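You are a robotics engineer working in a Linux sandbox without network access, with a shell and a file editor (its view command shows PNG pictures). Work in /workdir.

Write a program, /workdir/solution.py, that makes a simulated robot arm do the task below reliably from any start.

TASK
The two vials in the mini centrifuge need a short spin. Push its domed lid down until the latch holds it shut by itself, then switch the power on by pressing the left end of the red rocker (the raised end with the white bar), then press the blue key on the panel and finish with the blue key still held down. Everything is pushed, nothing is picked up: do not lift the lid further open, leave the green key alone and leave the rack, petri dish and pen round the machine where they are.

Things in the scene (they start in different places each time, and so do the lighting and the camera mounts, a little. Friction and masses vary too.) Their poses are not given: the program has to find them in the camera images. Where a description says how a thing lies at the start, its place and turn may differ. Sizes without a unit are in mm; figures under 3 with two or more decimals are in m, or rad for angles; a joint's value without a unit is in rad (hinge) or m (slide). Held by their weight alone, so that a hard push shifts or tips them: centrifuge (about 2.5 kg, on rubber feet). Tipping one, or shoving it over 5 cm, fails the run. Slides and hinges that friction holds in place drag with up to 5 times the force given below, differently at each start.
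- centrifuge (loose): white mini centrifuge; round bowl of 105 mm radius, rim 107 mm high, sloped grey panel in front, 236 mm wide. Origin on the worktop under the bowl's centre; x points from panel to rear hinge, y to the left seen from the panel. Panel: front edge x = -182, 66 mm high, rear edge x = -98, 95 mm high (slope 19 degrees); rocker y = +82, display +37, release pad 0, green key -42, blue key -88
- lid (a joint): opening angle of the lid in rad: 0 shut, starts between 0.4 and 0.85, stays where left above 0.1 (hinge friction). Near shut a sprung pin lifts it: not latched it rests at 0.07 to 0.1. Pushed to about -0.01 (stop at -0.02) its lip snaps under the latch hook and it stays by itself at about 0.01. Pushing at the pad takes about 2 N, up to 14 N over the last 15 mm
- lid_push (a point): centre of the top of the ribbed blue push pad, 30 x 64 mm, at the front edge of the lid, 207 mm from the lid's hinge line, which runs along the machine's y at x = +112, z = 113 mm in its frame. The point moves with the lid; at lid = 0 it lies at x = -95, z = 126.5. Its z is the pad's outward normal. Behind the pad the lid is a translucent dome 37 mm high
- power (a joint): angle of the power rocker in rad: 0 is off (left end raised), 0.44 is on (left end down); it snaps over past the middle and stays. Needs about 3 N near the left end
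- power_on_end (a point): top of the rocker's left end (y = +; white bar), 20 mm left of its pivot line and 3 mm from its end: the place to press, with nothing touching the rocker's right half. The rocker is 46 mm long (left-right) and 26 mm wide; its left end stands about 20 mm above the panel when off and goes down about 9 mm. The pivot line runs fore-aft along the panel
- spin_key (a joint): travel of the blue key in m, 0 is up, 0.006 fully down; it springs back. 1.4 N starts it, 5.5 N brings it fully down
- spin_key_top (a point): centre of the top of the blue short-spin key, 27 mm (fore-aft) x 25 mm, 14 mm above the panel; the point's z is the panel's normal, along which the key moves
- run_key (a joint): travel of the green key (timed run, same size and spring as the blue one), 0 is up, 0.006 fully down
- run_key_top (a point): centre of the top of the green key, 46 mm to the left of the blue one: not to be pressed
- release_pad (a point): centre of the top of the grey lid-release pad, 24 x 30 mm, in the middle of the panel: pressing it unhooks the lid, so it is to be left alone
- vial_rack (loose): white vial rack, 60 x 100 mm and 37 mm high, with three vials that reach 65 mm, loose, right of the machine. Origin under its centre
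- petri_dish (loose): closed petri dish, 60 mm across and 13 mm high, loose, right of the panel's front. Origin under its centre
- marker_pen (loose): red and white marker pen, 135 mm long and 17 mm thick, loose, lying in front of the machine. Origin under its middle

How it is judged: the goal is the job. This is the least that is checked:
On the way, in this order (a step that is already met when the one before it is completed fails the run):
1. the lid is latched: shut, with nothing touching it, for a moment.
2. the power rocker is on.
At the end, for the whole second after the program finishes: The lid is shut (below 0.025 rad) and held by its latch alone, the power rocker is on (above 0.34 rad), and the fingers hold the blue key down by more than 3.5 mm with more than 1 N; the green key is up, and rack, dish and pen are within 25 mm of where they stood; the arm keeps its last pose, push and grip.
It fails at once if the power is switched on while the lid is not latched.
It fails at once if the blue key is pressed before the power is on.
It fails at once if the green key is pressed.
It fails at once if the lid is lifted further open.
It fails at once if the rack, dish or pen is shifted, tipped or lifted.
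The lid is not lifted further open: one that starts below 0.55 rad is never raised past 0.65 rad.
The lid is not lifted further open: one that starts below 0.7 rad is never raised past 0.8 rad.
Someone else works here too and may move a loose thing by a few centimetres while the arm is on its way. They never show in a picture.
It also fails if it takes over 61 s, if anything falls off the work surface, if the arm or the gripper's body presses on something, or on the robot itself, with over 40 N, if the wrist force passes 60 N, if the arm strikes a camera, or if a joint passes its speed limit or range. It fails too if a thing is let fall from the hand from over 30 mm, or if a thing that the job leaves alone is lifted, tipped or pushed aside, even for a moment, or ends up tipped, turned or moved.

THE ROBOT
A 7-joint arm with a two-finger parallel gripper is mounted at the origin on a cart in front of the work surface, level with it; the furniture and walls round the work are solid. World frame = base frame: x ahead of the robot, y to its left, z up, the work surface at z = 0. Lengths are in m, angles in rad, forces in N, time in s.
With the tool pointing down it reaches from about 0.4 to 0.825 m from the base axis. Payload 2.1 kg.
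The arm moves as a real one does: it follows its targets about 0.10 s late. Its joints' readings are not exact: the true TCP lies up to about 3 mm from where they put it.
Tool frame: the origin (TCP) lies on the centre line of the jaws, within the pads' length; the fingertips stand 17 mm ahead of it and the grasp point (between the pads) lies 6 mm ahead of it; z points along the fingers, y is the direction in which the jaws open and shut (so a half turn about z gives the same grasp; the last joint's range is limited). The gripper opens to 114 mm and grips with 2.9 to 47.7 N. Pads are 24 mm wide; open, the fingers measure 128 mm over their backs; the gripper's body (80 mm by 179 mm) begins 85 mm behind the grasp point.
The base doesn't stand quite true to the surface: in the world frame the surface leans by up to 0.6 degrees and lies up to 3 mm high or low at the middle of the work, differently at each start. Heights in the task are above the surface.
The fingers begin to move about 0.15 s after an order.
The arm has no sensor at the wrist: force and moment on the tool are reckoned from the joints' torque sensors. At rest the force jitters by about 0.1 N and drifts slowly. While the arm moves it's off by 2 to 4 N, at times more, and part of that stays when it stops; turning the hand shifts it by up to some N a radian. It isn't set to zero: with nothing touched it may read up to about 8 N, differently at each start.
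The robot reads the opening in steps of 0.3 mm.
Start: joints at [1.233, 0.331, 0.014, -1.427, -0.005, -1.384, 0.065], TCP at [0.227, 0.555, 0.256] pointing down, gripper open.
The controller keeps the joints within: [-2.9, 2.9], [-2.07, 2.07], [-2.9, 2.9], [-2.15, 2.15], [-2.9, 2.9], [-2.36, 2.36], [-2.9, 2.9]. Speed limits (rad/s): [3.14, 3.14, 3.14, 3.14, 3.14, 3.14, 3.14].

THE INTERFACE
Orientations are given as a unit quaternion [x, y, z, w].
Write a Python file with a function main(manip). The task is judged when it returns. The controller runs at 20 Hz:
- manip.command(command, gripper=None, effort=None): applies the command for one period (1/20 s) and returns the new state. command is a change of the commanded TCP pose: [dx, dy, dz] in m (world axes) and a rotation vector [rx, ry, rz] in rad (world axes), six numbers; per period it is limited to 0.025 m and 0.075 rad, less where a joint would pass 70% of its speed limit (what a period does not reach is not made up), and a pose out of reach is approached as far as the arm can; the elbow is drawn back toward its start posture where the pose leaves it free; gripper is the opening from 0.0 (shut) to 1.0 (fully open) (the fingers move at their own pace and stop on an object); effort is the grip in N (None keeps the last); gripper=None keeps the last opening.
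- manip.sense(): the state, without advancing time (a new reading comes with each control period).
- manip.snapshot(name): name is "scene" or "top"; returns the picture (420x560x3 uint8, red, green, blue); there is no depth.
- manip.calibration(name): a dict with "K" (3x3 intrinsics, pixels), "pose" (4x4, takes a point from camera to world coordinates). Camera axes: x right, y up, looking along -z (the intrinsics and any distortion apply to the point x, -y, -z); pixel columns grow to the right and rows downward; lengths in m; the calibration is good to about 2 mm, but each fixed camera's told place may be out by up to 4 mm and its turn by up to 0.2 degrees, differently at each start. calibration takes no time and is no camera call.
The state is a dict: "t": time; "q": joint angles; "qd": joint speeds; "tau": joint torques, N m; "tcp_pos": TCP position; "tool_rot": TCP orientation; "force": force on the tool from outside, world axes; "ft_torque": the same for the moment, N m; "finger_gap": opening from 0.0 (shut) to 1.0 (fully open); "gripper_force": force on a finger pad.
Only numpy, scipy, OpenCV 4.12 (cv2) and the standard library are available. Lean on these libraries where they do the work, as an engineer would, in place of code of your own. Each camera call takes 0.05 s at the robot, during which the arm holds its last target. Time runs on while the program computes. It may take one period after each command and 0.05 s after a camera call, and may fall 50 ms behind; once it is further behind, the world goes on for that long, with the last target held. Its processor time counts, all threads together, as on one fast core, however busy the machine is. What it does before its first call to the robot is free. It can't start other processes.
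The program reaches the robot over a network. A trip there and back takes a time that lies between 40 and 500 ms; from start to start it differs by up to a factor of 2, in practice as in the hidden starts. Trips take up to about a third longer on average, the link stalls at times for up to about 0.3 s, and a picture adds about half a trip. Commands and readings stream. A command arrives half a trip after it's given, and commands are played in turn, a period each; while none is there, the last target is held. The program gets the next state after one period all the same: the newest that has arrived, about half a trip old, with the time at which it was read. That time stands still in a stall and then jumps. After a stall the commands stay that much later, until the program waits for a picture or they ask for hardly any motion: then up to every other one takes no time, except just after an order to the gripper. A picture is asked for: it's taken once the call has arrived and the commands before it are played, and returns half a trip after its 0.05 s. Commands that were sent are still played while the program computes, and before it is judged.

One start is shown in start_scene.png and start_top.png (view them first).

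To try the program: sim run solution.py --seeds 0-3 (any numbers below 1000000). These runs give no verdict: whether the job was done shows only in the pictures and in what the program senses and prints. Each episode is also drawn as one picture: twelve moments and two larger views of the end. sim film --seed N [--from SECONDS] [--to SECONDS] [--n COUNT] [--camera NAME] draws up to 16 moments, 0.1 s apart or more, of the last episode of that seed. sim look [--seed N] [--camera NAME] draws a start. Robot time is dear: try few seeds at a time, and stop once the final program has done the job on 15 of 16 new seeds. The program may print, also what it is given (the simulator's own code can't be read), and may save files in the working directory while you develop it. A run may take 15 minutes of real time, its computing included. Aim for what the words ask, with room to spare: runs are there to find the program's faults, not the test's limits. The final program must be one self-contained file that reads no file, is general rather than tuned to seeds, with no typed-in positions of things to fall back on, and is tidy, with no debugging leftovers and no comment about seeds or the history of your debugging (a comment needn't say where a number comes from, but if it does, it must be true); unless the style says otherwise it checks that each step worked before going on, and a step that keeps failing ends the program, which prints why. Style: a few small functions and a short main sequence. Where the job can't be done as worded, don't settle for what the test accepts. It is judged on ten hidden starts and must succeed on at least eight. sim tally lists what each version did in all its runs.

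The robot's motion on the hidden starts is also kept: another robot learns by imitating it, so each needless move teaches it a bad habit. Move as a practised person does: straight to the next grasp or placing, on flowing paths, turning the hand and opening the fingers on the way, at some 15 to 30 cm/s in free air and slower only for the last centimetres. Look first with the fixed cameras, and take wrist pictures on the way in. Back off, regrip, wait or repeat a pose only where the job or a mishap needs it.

View /workdir/start_scene.png

View /workdir/start_top.png

```bash
cd /workdir; ls -la; sim --help; nproc; python3 -V
```

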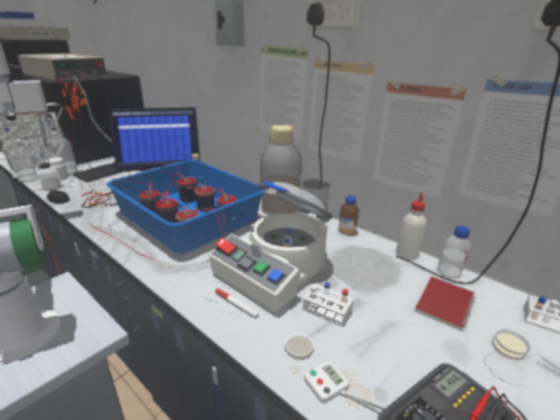

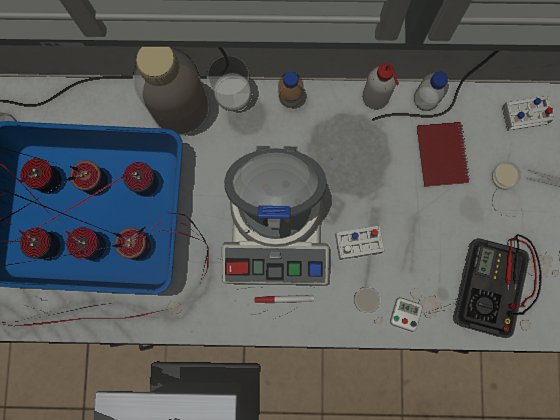

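```text
total 616
drwxr-xr-x  3 agent agent   4096 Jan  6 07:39 .
drwxr-xr-x 23 root  root    4096 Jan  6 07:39 ..
drwxr-xr-x  2 agent agent   4096 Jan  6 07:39 pics
-rw-r--r--  1 agent agent 323669 Jan  1  1970 start_scene.png
-rw-r--r--  1 agent agent 289360 Jan  1  1970 start_top.png
usage: sim [-h] {run,look,film,tally} ...

positional arguments:
  {run,look,film,tally}

options:
  -h, --help            show this help message and exit
4
Python 3.13.15
```

```bash
cd /workdir; sim run --help; sim look --help; sim film --help; ls pics; for s in 1 2 3; do sim look --seed $s; done; ls pics; python3 -c "import cv2,scipy,numpy;print(cv2.__version__)"
```

```text
usage: sim run [-h] [--seeds SEEDS] [--film] program

positional arguments:
  program

options:
  -h, --help     show this help message and exit
  --seeds SEEDS
  --film
usage: sim look [-h] [--seed SEED] [--camera CAMERA]

options:
  -h, --help       show this help message and exit
  --seed SEED
  --camera CAMERA
usage: sim film [-h] [--seed SEED] [--from START] [--to STOP] [--n N]
                [--camera CAMERA]

options:
  -h, --help       show this help message and exit
  --seed SEED
  --from START
  --to STOP
  --n N
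  --camera CAMERA
picture: /workdir/pics/look_1.png
picture: /workdir/pics/look_2.png
picture: /workdir/pics/look_3.png
look_1.png
look_2.png
look_3.png
4.12.0
```

View /workdir/pics/look_1.png

View /workdir/pics/look_2.png

View /workdir/pics/look_3.png

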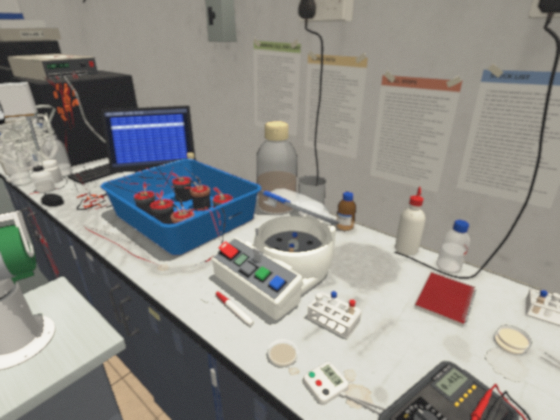

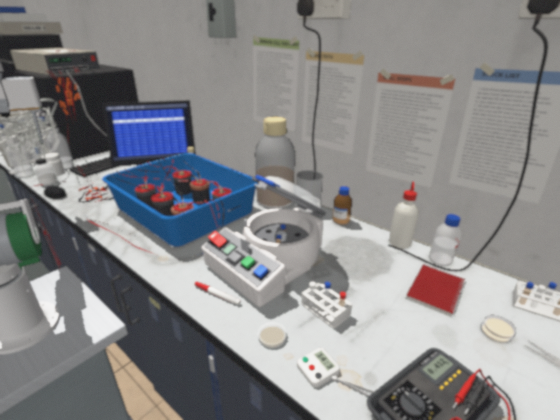

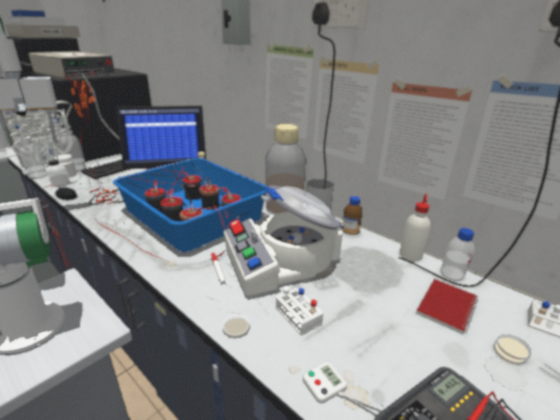

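```bash
cd /workdir; mkdir -p data; cat > grab.py <<'E'
import numpy as np, pickle, glob, time
def main(manip):
    d={}
    s=manip.sense(); print(s)
    for n in ("top","scene"):
        d[n]=manip.snapshot(n); d[n+"_cal"]=manip.calibration(n); print(manip.sense()["t"])
    d["top2"]=manip.snapshot("top")
    print(d["top_cal"],d["scene_cal"])
    pickle.dump(d,open("data/g_%d.pkl"%time.time_ns(),"wb"))
E
sim run grab.py --seeds 0-7 | head -120; ls data
```

```text
seed 0: ran (1.77 s)
  peaks (forces smoothed over 0.04 s; joint_speed as a share of its limit): {'wrist_N': 0.01, 'joint_speed': 0.0}
  printed:
    {'t': 0.0, 'q': array([ 1.23353922,  0.33060596,  0.01735326, -1.42730067, -0.00452255,
           -1.38030285,  0.06668897]), 'qd': array([-1.13261633e-03, -8.28745433e-04, -8.91635539e-04,  3.01477998e-04,
            6.33835885e-04,  1.09363817e-03, -7.89412512e-05]), 'tau': array([  0.76569691, -25.93520024,  -0.257616  ,  12.87015895,
            -0.17046049,  -0.67839472,  -0.05774892]), 'tcp_pos': array([0.22588707, 0.55725382, 0.25538508]), 'tool_rot': array([ 0.82979619,  0.5580636 ,  0.00099308, -0.00152069]), 'force': array([ 1.99649772,  1.73396218, -2.77021502]), 'ft_torque': array([ 0.20995192, -0.4468878 , -0.12902903]), 'gripper_force': 0.0, 'finger_gap': 1.0000176149374669}
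    0.1167
    0.2667
    {'K': array([[640.50954632,   0.        , 280.29882216],
           [  0.        , 640.50954632, 211.32039817],
           [  0.        ,   0.        ,   1.        ]]), 'pose': array([[ 0.00405344,  0.989773  , -0.14259377,  0.34594122],
           [-0.9999863 ,  0.00353953, -0.00385747, -0.25151527],
           [-0.0033133 ,  0.14260746,  0.98977378,  1.47523683],
           [ 0.        ,  0.        ,  0.        ,  1.        ]])} {'K': array([[345.29704938,   0.        , 277.95858632],
           [  0.        , 345.29704938, 213.78014506],
           [  0.        ,   0.        ,   1.        ]]), 'pose': array([[ 0.64997441,  0.37641232, -0.66018712, -0.0412566 ],
           [-0.75927579,  0.28489966, -0.58509183, -0.76389496],
           [-0.03214868,  0.88155882,  0.47097825,  0.56458323],
           [ 0.        ,  0.        ,  0.        ,  1.        ]])}
seed 1: ran (1.78 s)
  peaks (forces smoothed over 0.04 s; joint_speed as a share of its limit): {'wrist_N': 0.31, 'joint_speed': 0.0}
  printed:
    {'t': 0.0, 'q': array([ 1.23412912,  0.33473846,  0.01731844, -1.43148354, -0.00462606,
           -1.38033722,  0.06702466]), 'qd': array([ 0.00070135,  0.00338228,  0.00352318, -0.00213768,  0.00787819,
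            0.00236393,  0.00070144]), 'tau': array([  0.50881027, -18.97756001,  -0.24050762,  11.29422783,
            -0.50873153,   0.58059423,  -0.0799883 ]), 'tcp_pos': array([0.22510909, 0.55589206, 0.25105769]), 'tool_rot': array([ 0.82972242,  0.55817052, -0.00229592,  0.0010508 ]), 'force': array([-0.32287525, -3.15266547, -0.75479889]), 'ft_torque': array([-0.12897009,  0.04266582, -0.1436153 ]), 'gripper_force': 0.0, 'finger_gap': 1.0000176149374669}
    0.1167
    0.2917
    {'K': array([[640.50954632,   0.        , 280.29882216],
           [  0.        , 640.50954632, 211.32039817],
           [  0.        ,   0.        ,   1.        ]]), 'pose': array([[-0.01921057,  0.99374967, -0.10996609,  0.36010935],
           [-0.9997949 , -0.01838823,  0.00848752, -0.25394478],
           [ 0.00641238,  0.11010659,  0.9938991 ,  1.47082872],
           [ 0.        ,  0.        ,  0.        ,  1.        ]])} {'K': array([[345.29704938,   0.        , 277.95858632],
           [  0.        , 345.29704938, 213.78014506],
           [  0.        ,   0.        ,   1.        ]]), 'pose': array([[ 0.65292225,  0.3667494 , -0.66271216, -0.02131562],
           [-0.75738026,  0.30662716, -0.57650232, -0.74263151],
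           [-0.00822633,  0.87833631,  0.47797245,  0.5738464 ],
           [ 0.        ,  0.        ,  0.        ,  1.        ]])}
seed 2: ran (1.85 s)
  peaks (forces smoothed over 0.04 s; joint_speed as a share of its limit): {'wrist_N': 0.02, 'joint_speed': 0.0}
  printed:
    {'t': 0.0, 'q': array([ 1.23255205e+00,  3.34779875e-01,  1.73463000e-02, -1.42730892e+00,
           -2.27651067e-05, -1.38027506e+00,  6.56533452e-02]), 'qd': array([ 2.15937781e-04,  3.82813854e-04,  5.96033010e-04, -3.18415611e-05,
            1.81253368e-04,  6.14650665e-04,  3.95668978e-04]), 'tau': array([-5.04595173e-02, -2.10152211e+01, -1.12839005e+00,  1.36738867e+01,
           -7.42039396e-01, -5.83018441e-02, -1.26969194e-02]), 'tcp_pos': array([0.22513331, 0.55761545, 0.25272005]), 'tool_rot': array([ 0.83002135,  0.55772428, -0.00202094, -0.00202565]), 'force': array([-0.16807728,  0.03159964, -2.77641509]), 'ft_torque': array([ 0.1003175 ,  0.18439125, -0.00571579]), 'gripper_force': 0.0, 'finger_gap': 1.0000176149374669}
    0.225
    0.3667
    {'K': array([[640.50954632,   0.        , 280.29882216],
           [  0.        , 640.50954632, 211.32039817],
           [  0.        ,   0.        ,   1.        ]]), 'pose': array([[-0.02886806,  0.98978426, -0.13962003,  0.32982205],
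           [-0.99949452, -0.03044334, -0.00915963, -0.27169586],
           [-0.01331656,  0.13928504,  0.99016279,  1.49522178],
           [ 0.        ,  0.        ,  0.        ,  1.        ]])} {'K': array([[345.29704938,   0.        , 277.95858632],
           [  0.        , 345.29704938, 213.78014506],
           [  0.        ,   0.        ,   1.        ]]), 'pose': array([[ 6.55673495e-01,  3.60623590e-01, -6.63357290e-01,
            -4.63862052e-02],
           [-7.55044494e-01,  3.12833056e-01, -5.76231977e-01,
            -7.66628204e-01],
           [-2.82755738e-04,  8.78684304e-01,  4.77403199e-01,
             5.70079281e-01],
           [ 0.00000000e+00,  0.00000000e+00,  0.00000000e+00,
             1.00000000e+00]])}
seed 3: ran (1.66 s)
  peaks (forces smoothed over 0.04 s; joint_speed as a share of its limit): {'wrist_N': 0.28, 'joint_speed': 0.01}
  printed:
    {'t': 0.0, 'q': array([ 1.23174409e+00,  3.30644316e-01,  1.72298296e-02, -1.43155370e+00,
           -1.69297156e-04, -1.38022537e+00,  6.48835643e-02]), 'qd': array([ 0.00852376,  0.00054251, -0.00030065, -0.00189369, -0.00565068,
            0.00074865, -0.00206122]), 'tau': array([  0.86855227, -23.06584167,  -0.26162292,   8.64532589,
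            -0.0556176 ,  -0.34538307,   0.06127336]), 'tcp_pos': array([0.22507586, 0.55560679, 0.25332839]), 'tool_rot': array([ 0.83004867,  0.55768422, -0.00196712, -0.00191004]), 'force': array([1.27437073, 0.98862731, 2.06002692]), 'ft_torque': array([ 0.13145565, -0.13158133, -0.02370154]), 'gripper_force': 0.0, 'finger_gap': 1.0000176149374669}
    0.1
    0.225
    {'K': array([[640.50954632,   0.        , 280.29882216],
           [  0.        , 640.50954632, 211.32039817],
           [  0.        ,   0.        ,   1.        ]]), 'pose': array([[-0.0124323 ,  0.99070665, -0.13544654,  0.33315038],
           [-0.99988794, -0.01344707, -0.00657972, -0.26615713],
           [-0.00833993,  0.13534956,  0.99076281,  1.48734406],
           [ 0.        ,  0.        ,  0.        ,  1.        ]])} {'K': array([[345.29704938,   0.        , 277.95858632],
           [  0.        , 345.29704938, 213.78014506],
           [  0.        ,   0.        ,   1.        ]]), 'pose': array([[ 0.68126047,  0.3224015 , -0.65722253, -0.04217274],
           [-0.73150524,  0.33416308, -0.59433587, -0.75308441],
           [ 0.02800473,  0.88565925,  0.46349049,  0.56992282],
           [ 0.        ,  0.        ,  0.        ,  1.        ]])}
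seed 4: ran (1.67 s)
  peaks (forces smoothed over 0.04 s; joint_speed as a share of its limit): {'wrist_N': 0.18, 'joint_speed': 0.0}
  printed:
    {'t': 0.0, 'q': array([ 1.23422187e+00,  3.30605138e-01,  1.72682604e-02, -1.43149252e+00,
           -4.34763868e-05, -1.38032862e+00,  6.60320321e-02]), 'qd': array([ 0.0007875 , -0.00065088,  0.00025818,  0.00034573,  0.00389187,
            0.00106997,  0.00202214]), 'tau': array([ -1.93939586, -24.1729149 ,  -2.53964379,  11.3653817 ,
            -1.62883334,   0.77773024,  -0.26763347]), 'tcp_pos': array([0.22363837, 0.55617534, 0.25337357]), 'tool_rot': array([ 0.82967412,  0.55824096, -0.00201311, -0.00195913]), 'force': array([-4.29861149, -1.26352659, -0.7806401 ]), 'ft_torque': array([-0.14181525,  0.65883249, -0.25080011]), 'gripper_force': 0.0, 'finger_gap': 1.0000176149374669}
    0.1
    0.2333
    {'K': array([[640.50954632,   0.        , 280.29882216],
           [  0.        , 640.50954632, 211.32039817],
           [  0.        ,   0.        ,   1.        ]]), 'pose': array([[-0.03134995,  0.9898282 , -0.1387707 ,  0.35834252],
           [-0.9994872 , -0.03013996,  0.01081273, -0.25366194],
           [ 0.0065202 ,  0.13903852,  0.99026551,  1.47100051],
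           [ 0.        ,  0.        ,  0.        ,  1.        ]])} {'K': array([[345.29704938,   0.        , 277.95858632],
           [  0.        , 345.29704938, 213.78014506],
           [  0.        ,   0.        ,   1.        ]]), 'pose': array([[ 0.64822784,  0.38612556, -0.65628326, -0.02628346],
           [-0.7614442 ,  0.33079668, -0.55747312, -0.73896893],
           [ 0.00184171,  0.86109268,  0.50844469,  0.59611268],
           [ 0.        ,  0.        ,  0.        ,  1.        ]])}
seed 5: ran (1.82 s)
  peaks (forces smoothed over 0.04 s; joint_speed as a share of its limit): {'wrist_N': 0.01, 'joint_speed': 0.0}
  printed:
    {'t': 0.0, 'q': array([ 1.23339307e+00,  3.34772580e-01,  1.73857695e-02, -1.42731050e+00,
           -2.10954433e-05, -1.38027413e+00,  6.60176733e-02]), 'qd': array([-2.30973480e-04, -1.04088007e-03,  6.00092514e-05,  4.46739774e-04,
            4.22699752e-05, -1.17210120e-03, -7.12679229e-04]), 'tau': array([ -0.25459336, -19.92649189,  -0.94399258,  13.56267783,
            -0.27702074,   0.69021799,   0.41260074]), 'tcp_pos': array([0.22464406, 0.5578147 , 0.25272246]), 'tool_rot': array([ 0.82987806,  0.55793743, -0.00202391, -0.00203223]), 'force': array([-0.47816773, -1.72113409, -0.65290138]), 'ft_torque': array([-0.49764702,  0.01636714,  0.32705675]), 'gripper_force': 0.0, 'finger_gap': 1.0000176149374669}
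    0.0917
    0.3833
    {'K': array([[640.50954632,   0.        , 280.29882216],
           [  0.        , 640.50954632, 211.32039817],
           [  0.        ,   0.        ,   1.        ]]), 'pose': array([[-0.01838177,  0.98857262, -0.14962047,  0.32378565],
           [-0.99980388, -0.01927739, -0.00453774, -0.26856139],
           [-0.00737018,  0.14950771,  0.98873309,  1.49561371],
           [ 0.        ,  0.        ,  0.        ,  1.        ]])} {'K': array([[345.29704938,   0.        , 277.95858632],
           [  0.        , 345.29704938, 213.78014506],
g_1799221267755643219.pkl
g_1799221267767716077.pkl
g_1799221267893938588.pkl
g_1799221269254365501.pkl
g_1799221275488798790.pkl
g_1799221275641956120.pkl
g_1799221275773107873.pkl
g_1799221276964579276.pkl
```

```bash
cd /workdir; cat > view.py <<'E'
import pickle,glob,cv2,numpy as np
fs=sorted(glob.glob("data/g_*.pkl"))
T=[];S=[]
for f in fs:
    d=pickle.load(open(f,"rb"))
    T.append(cv2.resize(d["top"][130:320,190:380],None,fx=2.6,fy=2.6,interpolation=cv2.INTER_CUBIC))
    S.append(cv2.resize(d["scene"][160:330,185:355],None,fx=2.9,fy=2.9,interpolation=cv2.INTER_CUBIC))
    print(d["top_cal"]["pose"][:3,3], d["top_cal"].keys(), np.abs(d["top"].astype(int)-d["top2"]).mean())
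for n,L in (("T",T),("S",S)):
    cv2.imwrite(f"pics/{n}.png",np.vstack([np.hstack(L[:4]),np.hstack(L[4:8])])[...,::-1])
E
python3 view.py
```

View /workdir/pics/T.png

View /workdir/pics/S.png

```text
[ 0.33315038 -0.26615713  1.48734406] dict_keys(['K', 'pose']) 0.551125283446712
[ 0.36010935 -0.25394478  1.47082872] dict_keys(['K', 'pose']) 0.5534155328798186
[ 0.32982205 -0.27169586  1.49522178] dict_keys(['K', 'pose']) 0.5500439342403628
[ 0.34594122 -0.25151527  1.47523683] dict_keys(['K', 'pose']) 0.5424744897959184
[ 0.35834252 -0.25366194  1.47100051] dict_keys(['K', 'pose']) 0.554875283446712
[ 0.34284697 -0.27753389  1.49963001] dict_keys(['K', 'pose']) 0.5689852607709751
[ 0.32378565 -0.26856139  1.49561371] dict_keys(['K', 'pose']) 0.5699234693877551
[ 0.34288854 -0.25667267  1.4664181 ] dict_keys(['K', 'pose']) 0.5857667233560091
```

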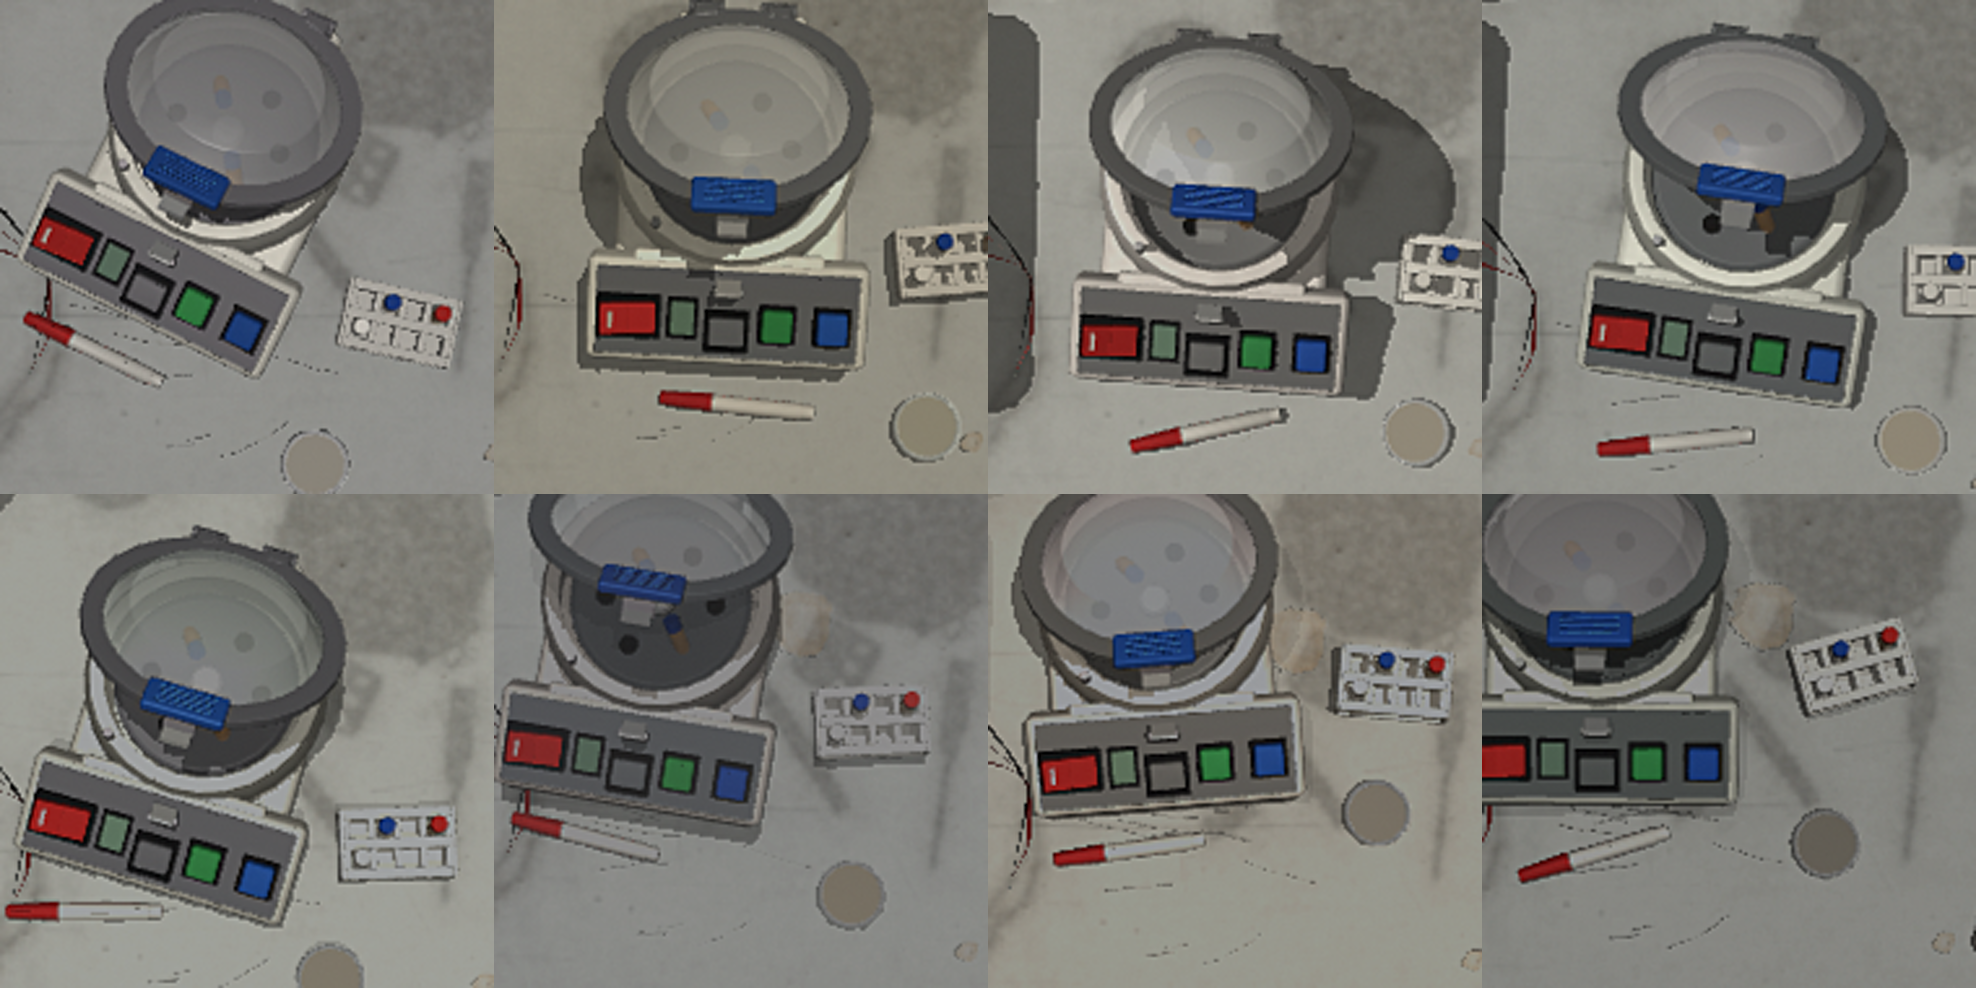

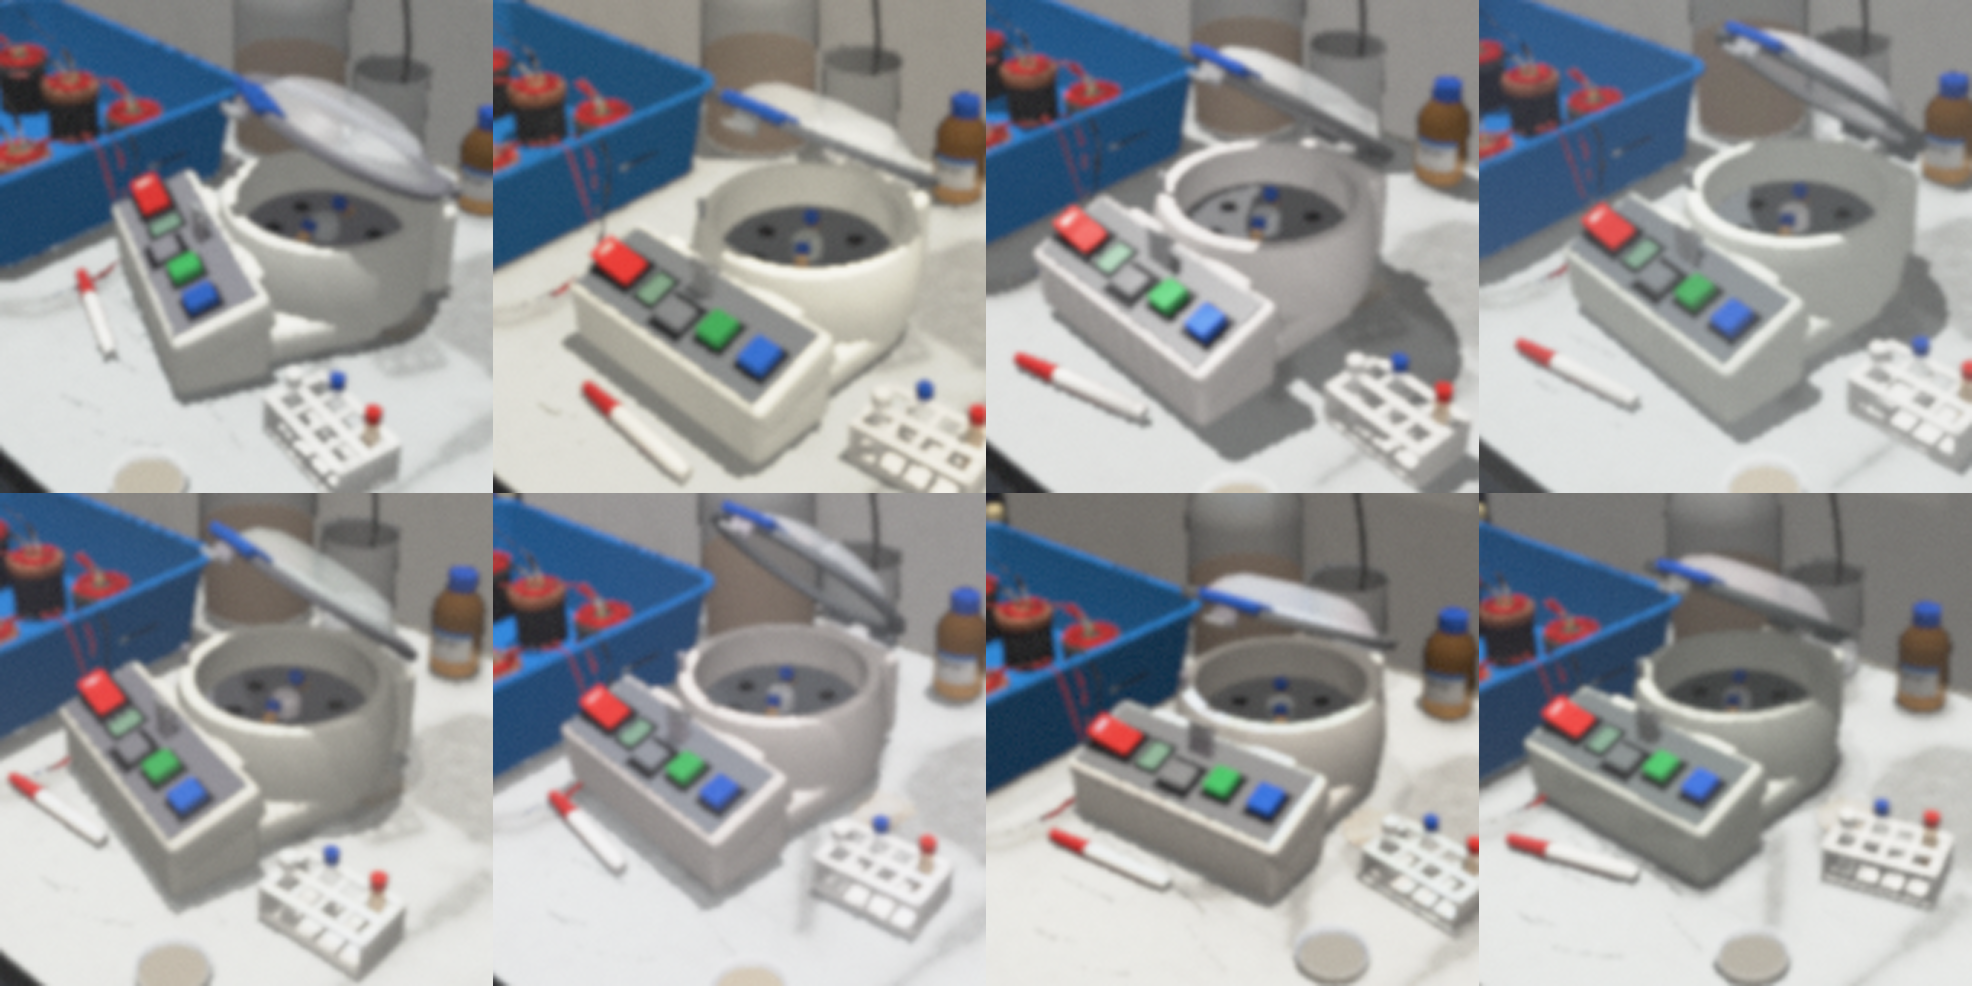

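```bash
cd /workdir; cat > p1.py <<'E'
import pickle,glob,cv2,numpy as np, itertools
from scipy.optimize import least_squares
np.set_printoptions(precision=1,suppress=True,linewidth=200)
HUE={"red":(0,12),"green":(66,18),"blue":(112,12)}
def blobs(img,c):
    h,s,v=cv2.split(cv2.cvtColor(img,cv2.COLOR_RGB2HSV))
    h0,w=HUE[c]
    m=(np.abs((h.astype(int)-h0+90)%180-90)<w)&(s>95)&(v>50)
    n,l,st,ce=cv2.connectedComponentsWithStats(m.astype(np.uint8))
    return [(ce[i],st[i,4]) for i in range(1,n) if 25<st[i,4]<700],m
def ray(cal,uv):
    d=np.linalg.solve(cal["K"],[*uv,1])*[1,-1,-1]
    return cal["pose"][:3,3],cal["pose"][:3,:3]@d
def plane(cal,uv,z):
    o,d=ray(cal,uv);return o+d*(z-o[2])/d[2]
def tri(r1,r2):
    t=np.linalg.lstsq(np.c_[r1[1],-r2[1]],r2[0]-r1[0],rcond=None)[0]
    a=r1[0]+t[0]*r1[1];b=r2[0]+t[1]*r2[1];return (a+b)/2,np.linalg.norm(a-b)
M=[]
for f in sorted(glob.glob("data/g_*.pkl")):
    d=pickle.load(open(f,"rb"));R={}
    for n in("top","scene"):
        cal=d[n+"_cal"];B={c:blobs(d[n],c) for c in HUE}
        vis=np.dstack([B[c][1] for c in HUE]).astype(np.uint8)*255
        M.append(cv2.resize(vis[130:330,160:380],None,fx=2,fy=2,interpolation=0))
        best=None
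        for r,g,b in itertools.product(*[[(plane(cal,u,.094),u,a) for u,a in B[c][0]] for c in HUE]):
            e=abs(np.linalg.norm(r[0]-b[0])-.17)+np.linalg.norm(g[0]-(b[0]+(r[0]-b[0])*46/170))
            if best is None or e<best[0]:best=(e,r,g,b)
        R[n]=best[1:];r,g,b=best[1:]
        v=r[0]-b[0];print(n,"e %.1f"%(best[0]*1e3),r[0]*1e3,g[0]*1e3,b[0]*1e3,r[2],g[2],b[2],"yaw %.3f len %.1f"%(np.arctan2(-v[0],v[1]),1e3*np.linalg.norm(v)))
    print("   tri",[(p*1e3,round(e*1e3,1)) for p,e in [tri(ray(d["top_cal"],R["top"][i][1]),ray(d["scene_cal"],R["scene"][i][1])) for i in range(3)]])
cv2.imwrite("pics/M.png",np.vstack([np.hstack(M[i:i+4]) for i in range(0,16,4)])[...,::-1])
E
python3 p1.py | sed 's/np.float64//g;s/array//g'
```

View /workdir/pics/M.png

```text
top e 1.2 [ 501.5 -111.3   94. ] [ 444.5 -220.6   94. ] [ 423.8 -261.5   94. ] 247 139 142 yaw -0.477 len 169.1
scene e 5.5 [ 493.8 -115.7   94. ] [ 433.3 -229.    94. ] [ 412.9 -269.2   94. ] 149 94 110 yaw -0.485 len 173.5
   tri [(([ 500.9, -109.7,   88.8]), (3.2)), (([ 444.1, -219.3,   84.4]), (3.0)), (([ 423.3, -260.5,   84.5]), (3.1))]
top e 0.7 [ 427.  -178.7   94. ] [ 416.8 -302.5   94. ] [ 413.7 -348.1   94. ] 261 140 145 yaw -0.079 len 169.9
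scene e 2.2 [ 425.9 -191.6   94. ] [ 412.8 -315.9   94. ] [ 409.8 -361.7   94. ] 211 132 157 yaw -0.095 len 170.8
   tri [(([ 430.2, -180.6,   86.3]), (7.2)), (([ 419.5, -305. ,   84. ]), (6.2)), (([ 416.5, -351.2,   83.6]), (6.8))]
top e 2.0 [ 421.9 -159.8   94. ] [ 408.3 -282.8   94. ] [ 404.  -327.6   94. ] 242 136 143 yaw -0.106 len 168.8
scene e 6.4 [ 411.5 -164.3   94. ] [ 393.5 -291.4   94. ] [ 388.7 -337.8   94. ] 178 103 123 yaw -0.131 len 175.0
   tri [(([ 420.1, -157.6,   87.4]), (5.6)), (([ 406.9, -281.1,   81.9]), (5.6)), (([ 403.1, -326.7,   80.2]), (4.4))]
top e 0.8 [ 444. -165.   94.] [ 424.5 -287.9   94. ] [ 417.9 -332.9   94. ] 266 141 151 yaw -0.154 len 169.9
scene e 6.9 [ 441.8 -165.2   94. ] [ 418.4 -290.9   94. ] [ 411.3 -338.2   94. ] 171 87 122 yaw -0.175 len 175.7
   tri [(([ 443.4, -164.4,   93. ]), (1.5)), (([ 423.8, -287.2,   89.5]), (2.5)), (([ 417.8, -332.9,   87.7]), (1.1))]
top e 1.2 [ 461.3 -120.5   94. ] [ 421.3 -237.8   94. ] [ 407.  -280.9   94. ] 260 140 148 yaw -0.326 len 169.3
scene e 5.7 [ 462.5 -119.1   94. ] [ 420.5 -240.    94. ] [ 406.3 -284.5   94. ] 175 92 112 yaw -0.327 len 174.7
   tri [(([ 461.2, -120.6,   95.3]), (0.0)), (([ 421.7, -238. ,   92.3]), (0.9)), (([ 407.8, -281.6,   91.4]), (1.8))]
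top e 0.5 [ 484.4 -101.8   94. ] [ 465.2 -224.7   94. ] [ 458.5 -269.8   94. ] 249 135 136 yaw -0.153 len 170.0
scene e 7.1 [485.4 -96.9  94. ] [ 462.9 -224.    94. ] [ 456.8 -269.7   94. ] 176 89 108 yaw -0.164 len 175.1
   tri [(([ 483.2, -101.5,   97. ]), (2.2)), (([ 464.5, -223.9,   93.3]), (2.2)), (([ 458.1, -269.4,   93.2]), (1.3))]
top e 1.8 [ 481.6 -131.    94. ] [ 487.  -254.1   94. ] [ 490.1 -299.8   94. ] 247 132 134 yaw 0.050 len 169.0
scene e 6.4 [ 477.9 -134.1   94. ] [ 479.9 -262.8   94. ] [ 483.  -307.7   94. ] 188 100 116 yaw 0.029 len 173.6
   tri [(([ 481.6, -130.4,   90.9]), (0.8)), (([ 488.3, -254.3,   86. ]), (1.0)), (([ 491.3, -300.2,   86.2]), (0.8))]
top e 2.1 [ 478.1 -101.5   94. ] [ 473.4 -223.9   94. ] [ 472.5 -270.1   94. ] 262 131 143 yaw -0.033 len 168.7
scene e 7.6 [ 472.3 -102.7   94. ] [ 463.2 -231.5   94. ] [ 461.3 -278.8   94. ] 171 89 102 yaw -0.062 len 176.4
   tri [(([ 476.9, -100. ,   91.3]), (3.7)), (([ 473.3, -222.9,   85.8]), (2.4)), (([ 472.7, -269.5,   84.5]), (2.0))]
```

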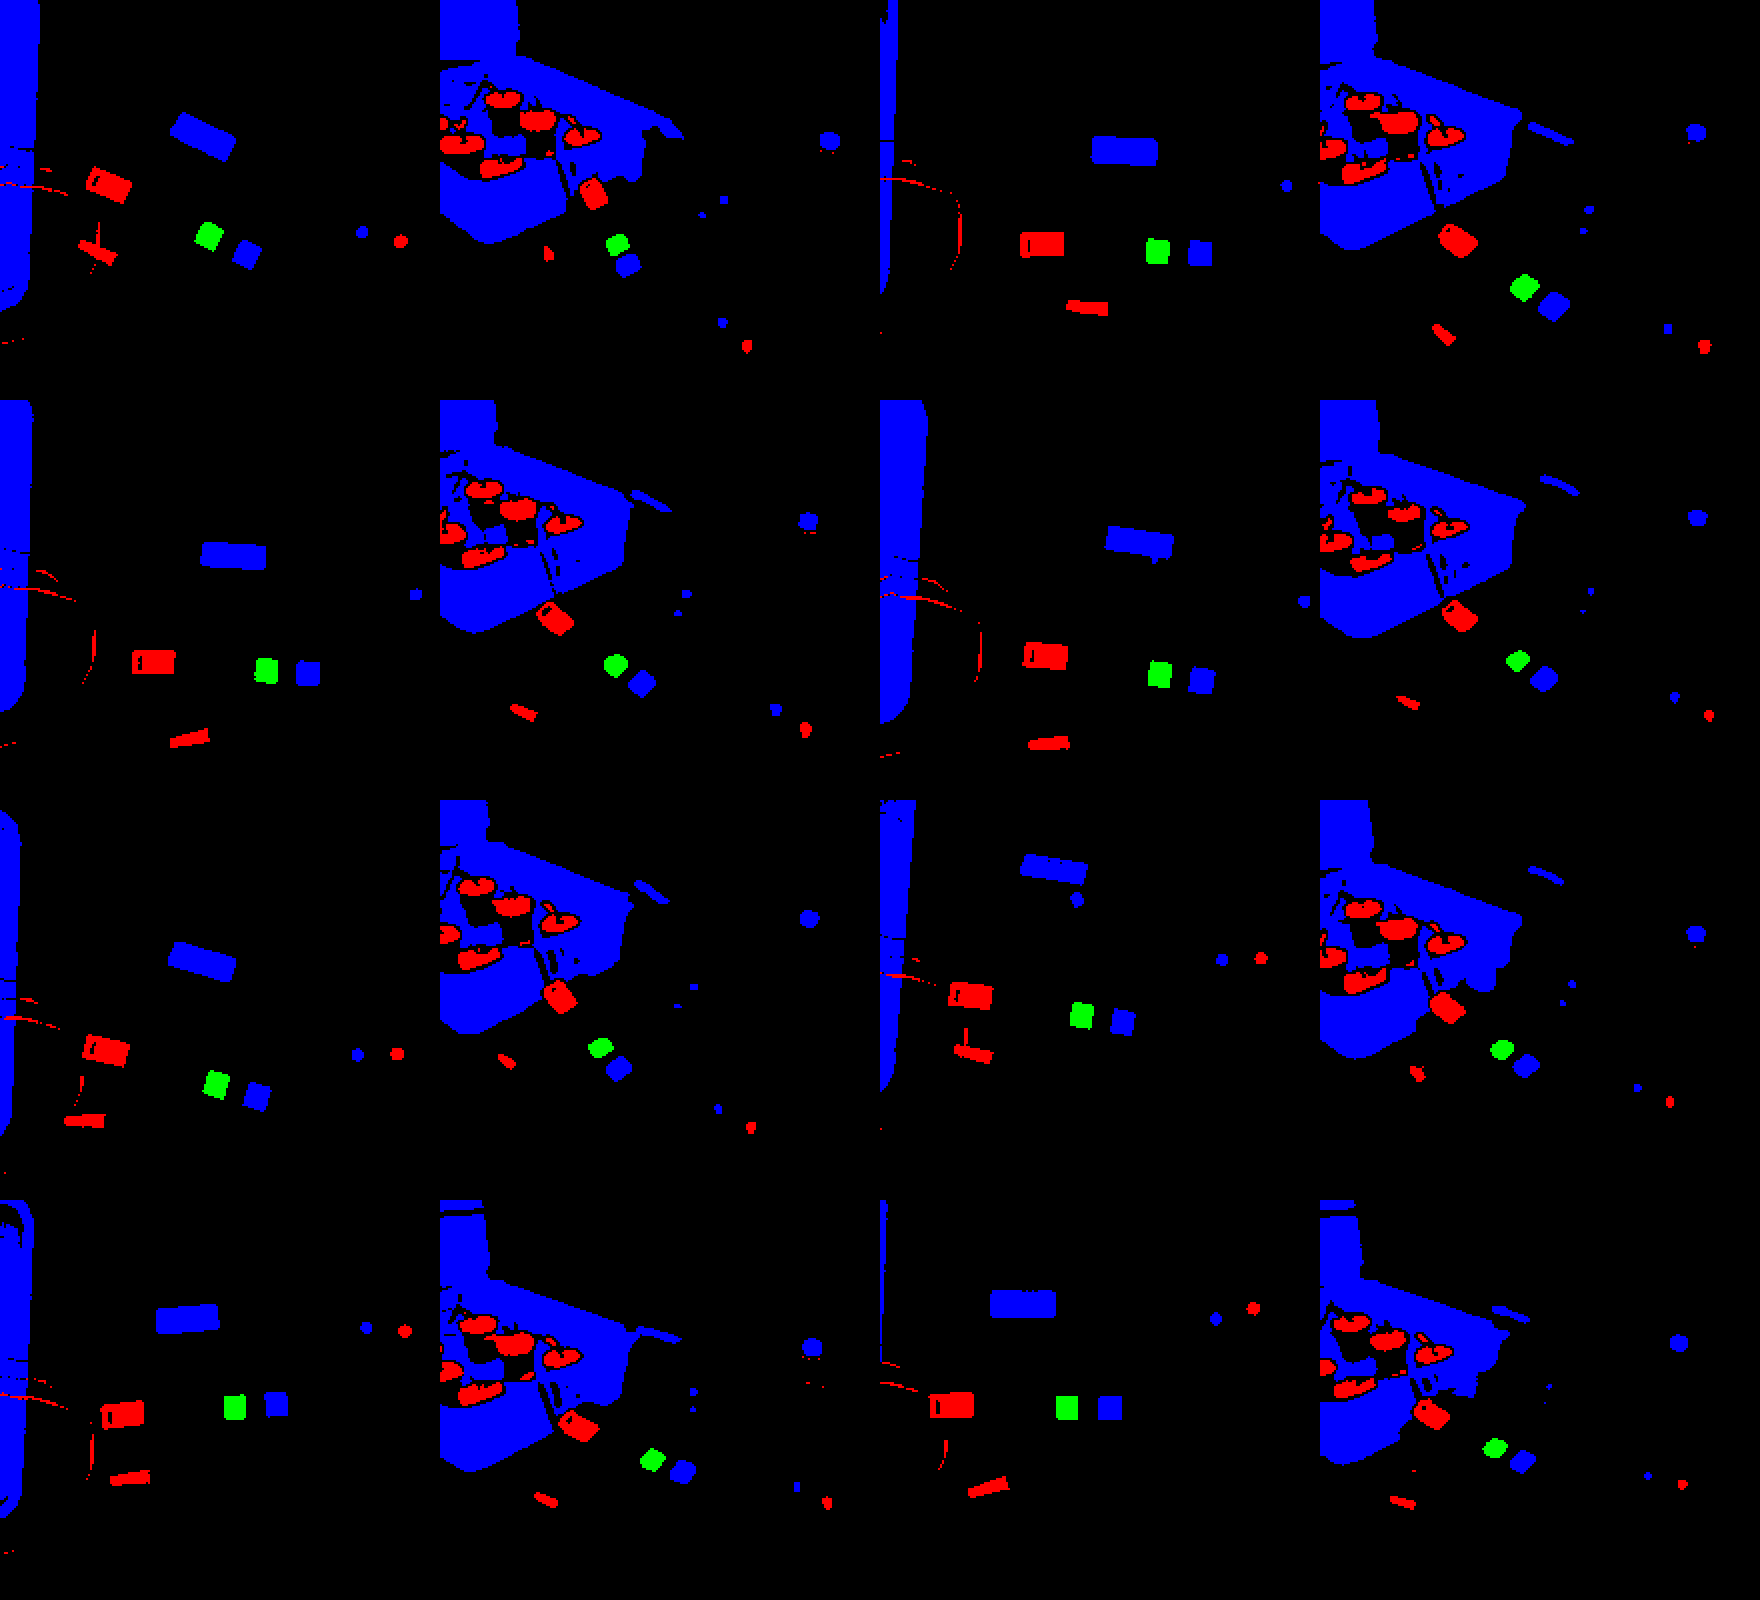

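```bash
cd /workdir; cat >> p1.py <<'E'
print("----")
acc=[]
for f in sorted(glob.glob("data/g_*.pkl")):
    d=pickle.load(open(f,"rb"));cal=d["top_cal"];B={c:blobs(d["top"],c) for c in HUE}
    best=None
    for r,g,b in itertools.product(*[[plane(cal,u,.092) for u,a in B[c][0]] for c in HUE]):
        e=abs(np.linalg.norm(r-b)-.17)+np.linalg.norm(g-(b+(r-b)*46/170))
        if best is None or e<best[0]:best=(e,r,g,b)
    e,r,g,b=best;ey=(r-b)/np.linalg.norm(r-b);ex=np.array([ey[1],-ey[0],0]);o=(r+g+b)/3+ey*.016
    X,Y=np.meshgrid(np.arange(70,-70,-.25),np.arange(140,-140,-.25),indexing="ij")
    P=o+X[...,None]*1e-3*ex+Y[...,None]*1e-3*ey;P[...,2]=.0805+(X-4)*1e-3*29/84
    pc=(P-cal["pose"][:3,3])@cal["pose"][:3,:3]*[1,-1,-1];uv=pc@cal["K"].T;uv=(uv[...,:2]/uv[...,2:]).astype(np.float32)
    acc.append(cv2.remap(d["top"],uv[...,0],uv[...,1],cv2.INTER_LINEAR).astype(float))
A=(np.mean(acc,0)*1.5).clip(0,255).astype(np.uint8)
for x in range(-60,70,10):
    cv2.line(A,(0,(70-x)*4),(120,(70-x)*4),(255,255,0));cv2.putText(A,str(x),(0,(70-x)*4),0,.5,(255,255,0))
cv2.imwrite("pics/A.png",A[...,::-1])
E
python3 p1.py >/dev/null
```

View /workdir/pics/A.png

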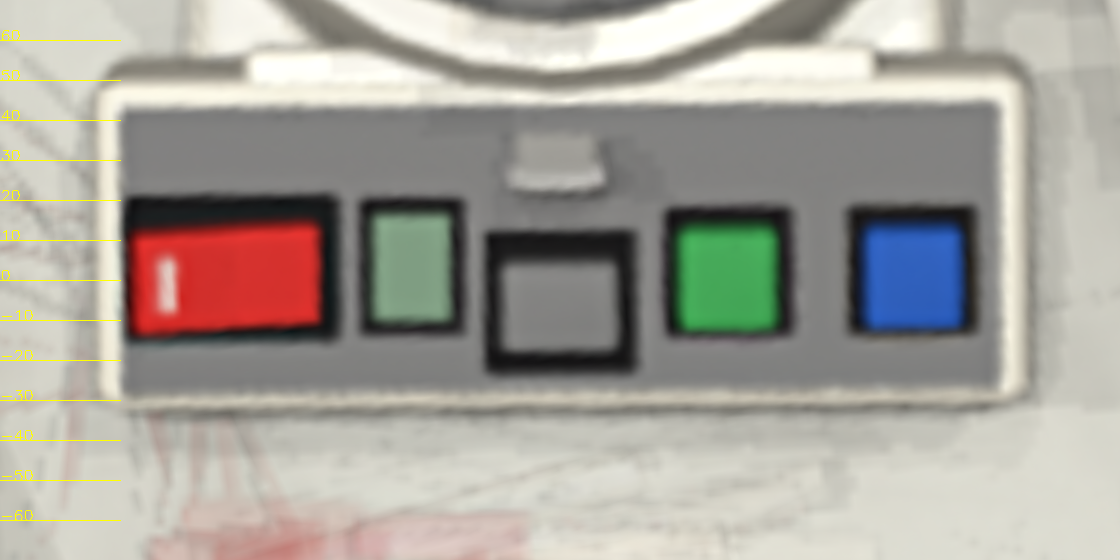

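```bash
cd /workdir; cat > solution.py <<'E'
"""Latch the centrifuge's lid, switch the power on and hold the blue key down."""
import itertools

import cv2
import numpy as np
from scipy.interpolate import BPoly, CubicHermiteSpline
from scipy.optimize import least_squares
from scipy.spatial.transform import Rotation

DT = 0.05
UP = np.array([0.0, 0.0, 1.0])
FINGERTIP = 0.017
CREEP = 0.015

HINGE = np.array([0.112, 0.0, 0.113])
PAD_SHUT = np.array([-0.095, 0.0, 0.1265])
MARKS = {"red": [-0.149, 0.082, 0.092], "green": [-0.148, -0.042, 0.089], "blue": [-0.148, -0.088, 0.089]}
HUES = {"red": 0, "green": 66, "blue": 112}
ROCKER_END = np.array([-0.151, 0.100, 0.097])
BLUE_KEY = np.array([-0.149, -0.088, 0.092])


class Failed(Exception):
    pass


def to_world(pose, point):
    return Rotation.from_euler("z", pose[2]).apply(point) + [pose[0], pose[1], 0.0]


def pad_at(angle):
    return HINGE + Rotation.from_euler("y", angle).apply(PAD_SHUT - HINGE)


def blobs(image, colour):
    hue, sat, val = cv2.split(cv2.cvtColor(image, cv2.COLOR_RGB2HSV).astype(int))
    mask = (abs((hue - HUES[colour] + 90) % 180 - 90) < 14) & (sat > 105) & (val > 50)
    mask = cv2.morphologyEx(mask.astype(np.uint8), cv2.MORPH_OPEN, np.ones((2, 2)), anchor=(0, 0))
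    _, _, stats, centres = cv2.connectedComponentsWithStats(mask)
    return centres[(stats[:, 4] > 30) & (stats[:, 4] < 700)] - 1


def on_level(cal, pixel, z):
    eye, ray = cal["pose"][:3, 3], cal["pose"][:3, :3] @ (np.linalg.solve(cal["K"], [*pixel, 1]) * [1, -1, -1])
    return eye + ray * (z - eye[2]) / ray[2]


def find_panel(image, cal):
    model = np.array(list(MARKS.values()))[:, :2] @ [1, 1j]
    spots = [[on_level(cal, b, p[2])[:2] @ [1, 1j] for b in blobs(image, c)] for c, p in MARKS.items()]
    fits = []
    for seen in map(np.array, itertools.product(*spots)):
        turn = np.exp(1j * np.angle(np.vdot(model - model.mean(), seen - seen.mean())))
        origin = seen.mean() - turn * model.mean()
        fits.append((abs(origin + turn * model - seen).max(), origin.real, origin.imag, np.angle(turn)))
    if not fits or min(fits)[0] > 0.008:
        raise Failed("no panel")
    return np.array(min(fits)[1:])


def find_lid(image, cal, pose):
    angles = np.arange(-0.05, 1.0, 0.005)
    arc = to_world(pose, pad_at(angles[:, None]))
    fits = [(np.linalg.norm(on_level(cal, b, p[2]) - p), a) for b in blobs(image, "blue") for a, p in zip(angles, arc)]
    print("lid", min(fits))
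    return min(fits)[1]


class Arm:
    def __init__(self, manip):
        self.manip = manip
        self.state = manip.sense()
        self.tip = self.felt_tip()
        self.rot = Rotation.from_quat(self.state["tool_rot"])

    def felt_tip(self):
        return self.state["tcp_pos"] + Rotation.from_quat(self.state["tool_rot"]).apply(UP * FINGERTIP)

    def step(self, tip, turn=np.zeros(3)):
        self.state = self.manip.command([*(tip - self.tip), *turn], gripper=0.0)
        self.tip = tip
        self.rot = Rotation.from_rotvec(turn) * self.rot

    def follow(self, path, speed, end_speed=0.0, yaw=None):
        along = np.r_[0, np.cumsum(np.linalg.norm(np.diff(path, axis=0), axis=1))]
        steps = int(max(along[-1] / speed, np.sqrt(6 * along[-1] / 1.2)) / DT) + 1
        done = CubicHermiteSpline([0, steps], [0, along[-1]], [0, end_speed * DT])(np.arange(steps + 1))
        turn = np.zeros(3) if yaw is None else (Rotation.from_euler("xz", [np.pi, yaw]) * self.rot.inv()).as_rotvec()
        for s, ds in zip(done[1:], np.diff(done)):
            self.step(np.array([np.interp(s, along, axis) for axis in path.T]), turn * ds / along[-1])

    def curve(self, *points):
        return BPoly(np.array([self.tip, *points])[:, None], [0, 1])(np.linspace(0, 1, 50))

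    def press(self, force, depth, rest):
        for _ in range(int(depth / CREEP / DT)):
            self.step(self.tip - UP * CREEP * DT)
            if self.state["force"][2] - rest > force:
                break
        print("press", self.state["t"], self.felt_tip(), self.tip, self.state["force"][2] - rest)


def main(manip):
    cal = {n: manip.calibration(n) for n in ("top", "scene")}
    top = manip.snapshot("top")
    pt = find_panel(top, cal["top"])
    angle = find_lid(top, cal["top"], pt)
    ps = find_panel(manip.snapshot("scene"), cal["scene"])
    pose = 0.6 * pt + 0.4 * ps
    bias = pose - ps
    print(pt, ps)
    arm = Arm(manip)
    tip = lambda a: to_world(pose, pad_at(a) + [0.002, 0, 0.013 * np.sin(a)])
    hover = tip(angle) + UP * 0.035
    arm.follow(arm.curve(arm.tip + (hover - arm.tip) * [.3, .3, 1], hover + (arm.tip - hover) * [.15, .15, 0] + UP * .04, hover), 0.24, yaw=pose[2])
    pose = find_panel(manip.snapshot("scene"), cal["scene"]) + bias
    print(pose)
    rest = manip.sense()["force"][2]
    arm.follow(np.array([arm.tip] + [tip(a) for a in np.linspace(angle, 0.06, 30)]), 0.12, CREEP)
    arm.press(20, 0.026, rest)
    goal = to_world(pose, ROCKER_END + [-0.006, 0, 0.002])
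    hover = goal + UP * 0.025
    arm.follow(arm.curve(arm.tip + UP * 0.05, hover + UP * 0.05, hover), 0.18)
    im = manip.snapshot("scene")
    pose = find_panel(im, cal["scene"]) + bias
    print(pose)
    if find_lid(im, cal["scene"], pose - bias) > 0.045:
        return
    rest = manip.sense()["force"][2]
    goal = to_world(pose, ROCKER_END + [-0.006, 0, 0.002])
    arm.follow(arm.curve(goal + UP * 0.004), 0.1, CREEP)
    arm.press(9, 0.022, rest)
    goal = to_world(pose, BLUE_KEY + [-0.006, 0, 0.002])
    arm.follow(arm.curve(arm.tip + UP * 0.06, goal + UP * 0.06, goal + UP * 0.02), 0.18)
    manip.snapshot("scene")
    rest = manip.sense()["force"][2]
    arm.follow(arm.curve(goal + UP * 0.004), 0.1, CREEP)
    arm.press(9, 0.02, rest)
E
sed -i 's/^    mask = cv2.morphologyEx.*$/    mask = mask.astype(np.uint8)/; s/< 700)\] - 1/< 700)]/' solution.py
cat > wrap.txt <<'E'


_main = main
def main(manip):
    import pickle, time
    log = {"s": [], "im": [], "cal": {n: manip.calibration(n) for n in ("top", "scene")}}
    class W:
        def command(s, c, **k):
            r = manip.command(c, **k); log["s"].append((np.array(c), r)); return r
        def sense(s): return manip.sense()
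        def calibration(s, n): return manip.calibration(n)
        def snapshot(s, n):
            im = manip.snapshot(n); log["im"].append((n, len(log["s"]), im)); return im
    w = W()
    try:
        _main(w)
        for _ in range(16): w.command([0] * 6)
        w.snapshot("scene"); w.snapshot("top")
    finally:
        name = "data/r_%.4f_%.4f.pkl" % tuple(log["cal"]["top"]["pose"][:2, 3])
        print(name); pickle.dump(log, open(name, "wb"))
E
cat solution.py wrap.txt > dbg.py; sim run dbg.py --seeds 0
```

```text
seed 0: ran (14.54 s)
  peaks (forces smoothed over 0.04 s; joint_speed as a share of its limit): {'wrist_N': 25.63, 'joint_speed': 0.24}
  printed:
    lid (np.float64(0.00036800117209255756), np.float64(0.7049999999999996))
    [ 0.57796946 -0.26990616 -0.16003774] [ 0.57702021 -0.26979875 -0.16830177]
    [ 0.57770099 -0.27128961 -0.16236055]
    press 6.95 [ 0.4861759  -0.25895865  0.12617995] [ 0.48709054 -0.2564474   0.12016779] 21.244388631905444
    [ 0.57710115 -0.27052316 -0.15718488]
    lid (np.float64(0.0009696600343086071), np.float64(-2.7755575615628914e-17))
    press 9.2167 [ 0.43728799 -0.14852369  0.09411946] [ 0.43769051 -0.14717945  0.09025   ] 10.197536232584271
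    press 12.1 [ 0.41044515 -0.33786531  0.08574047] [ 0.41023663 -0.33317483  0.08075   ] 11.218000849574597
    data/r_0.3459_-0.2515.pkl
seed 0 drawn, picture: /workdir/pics/film_9_0.png
1 run
```

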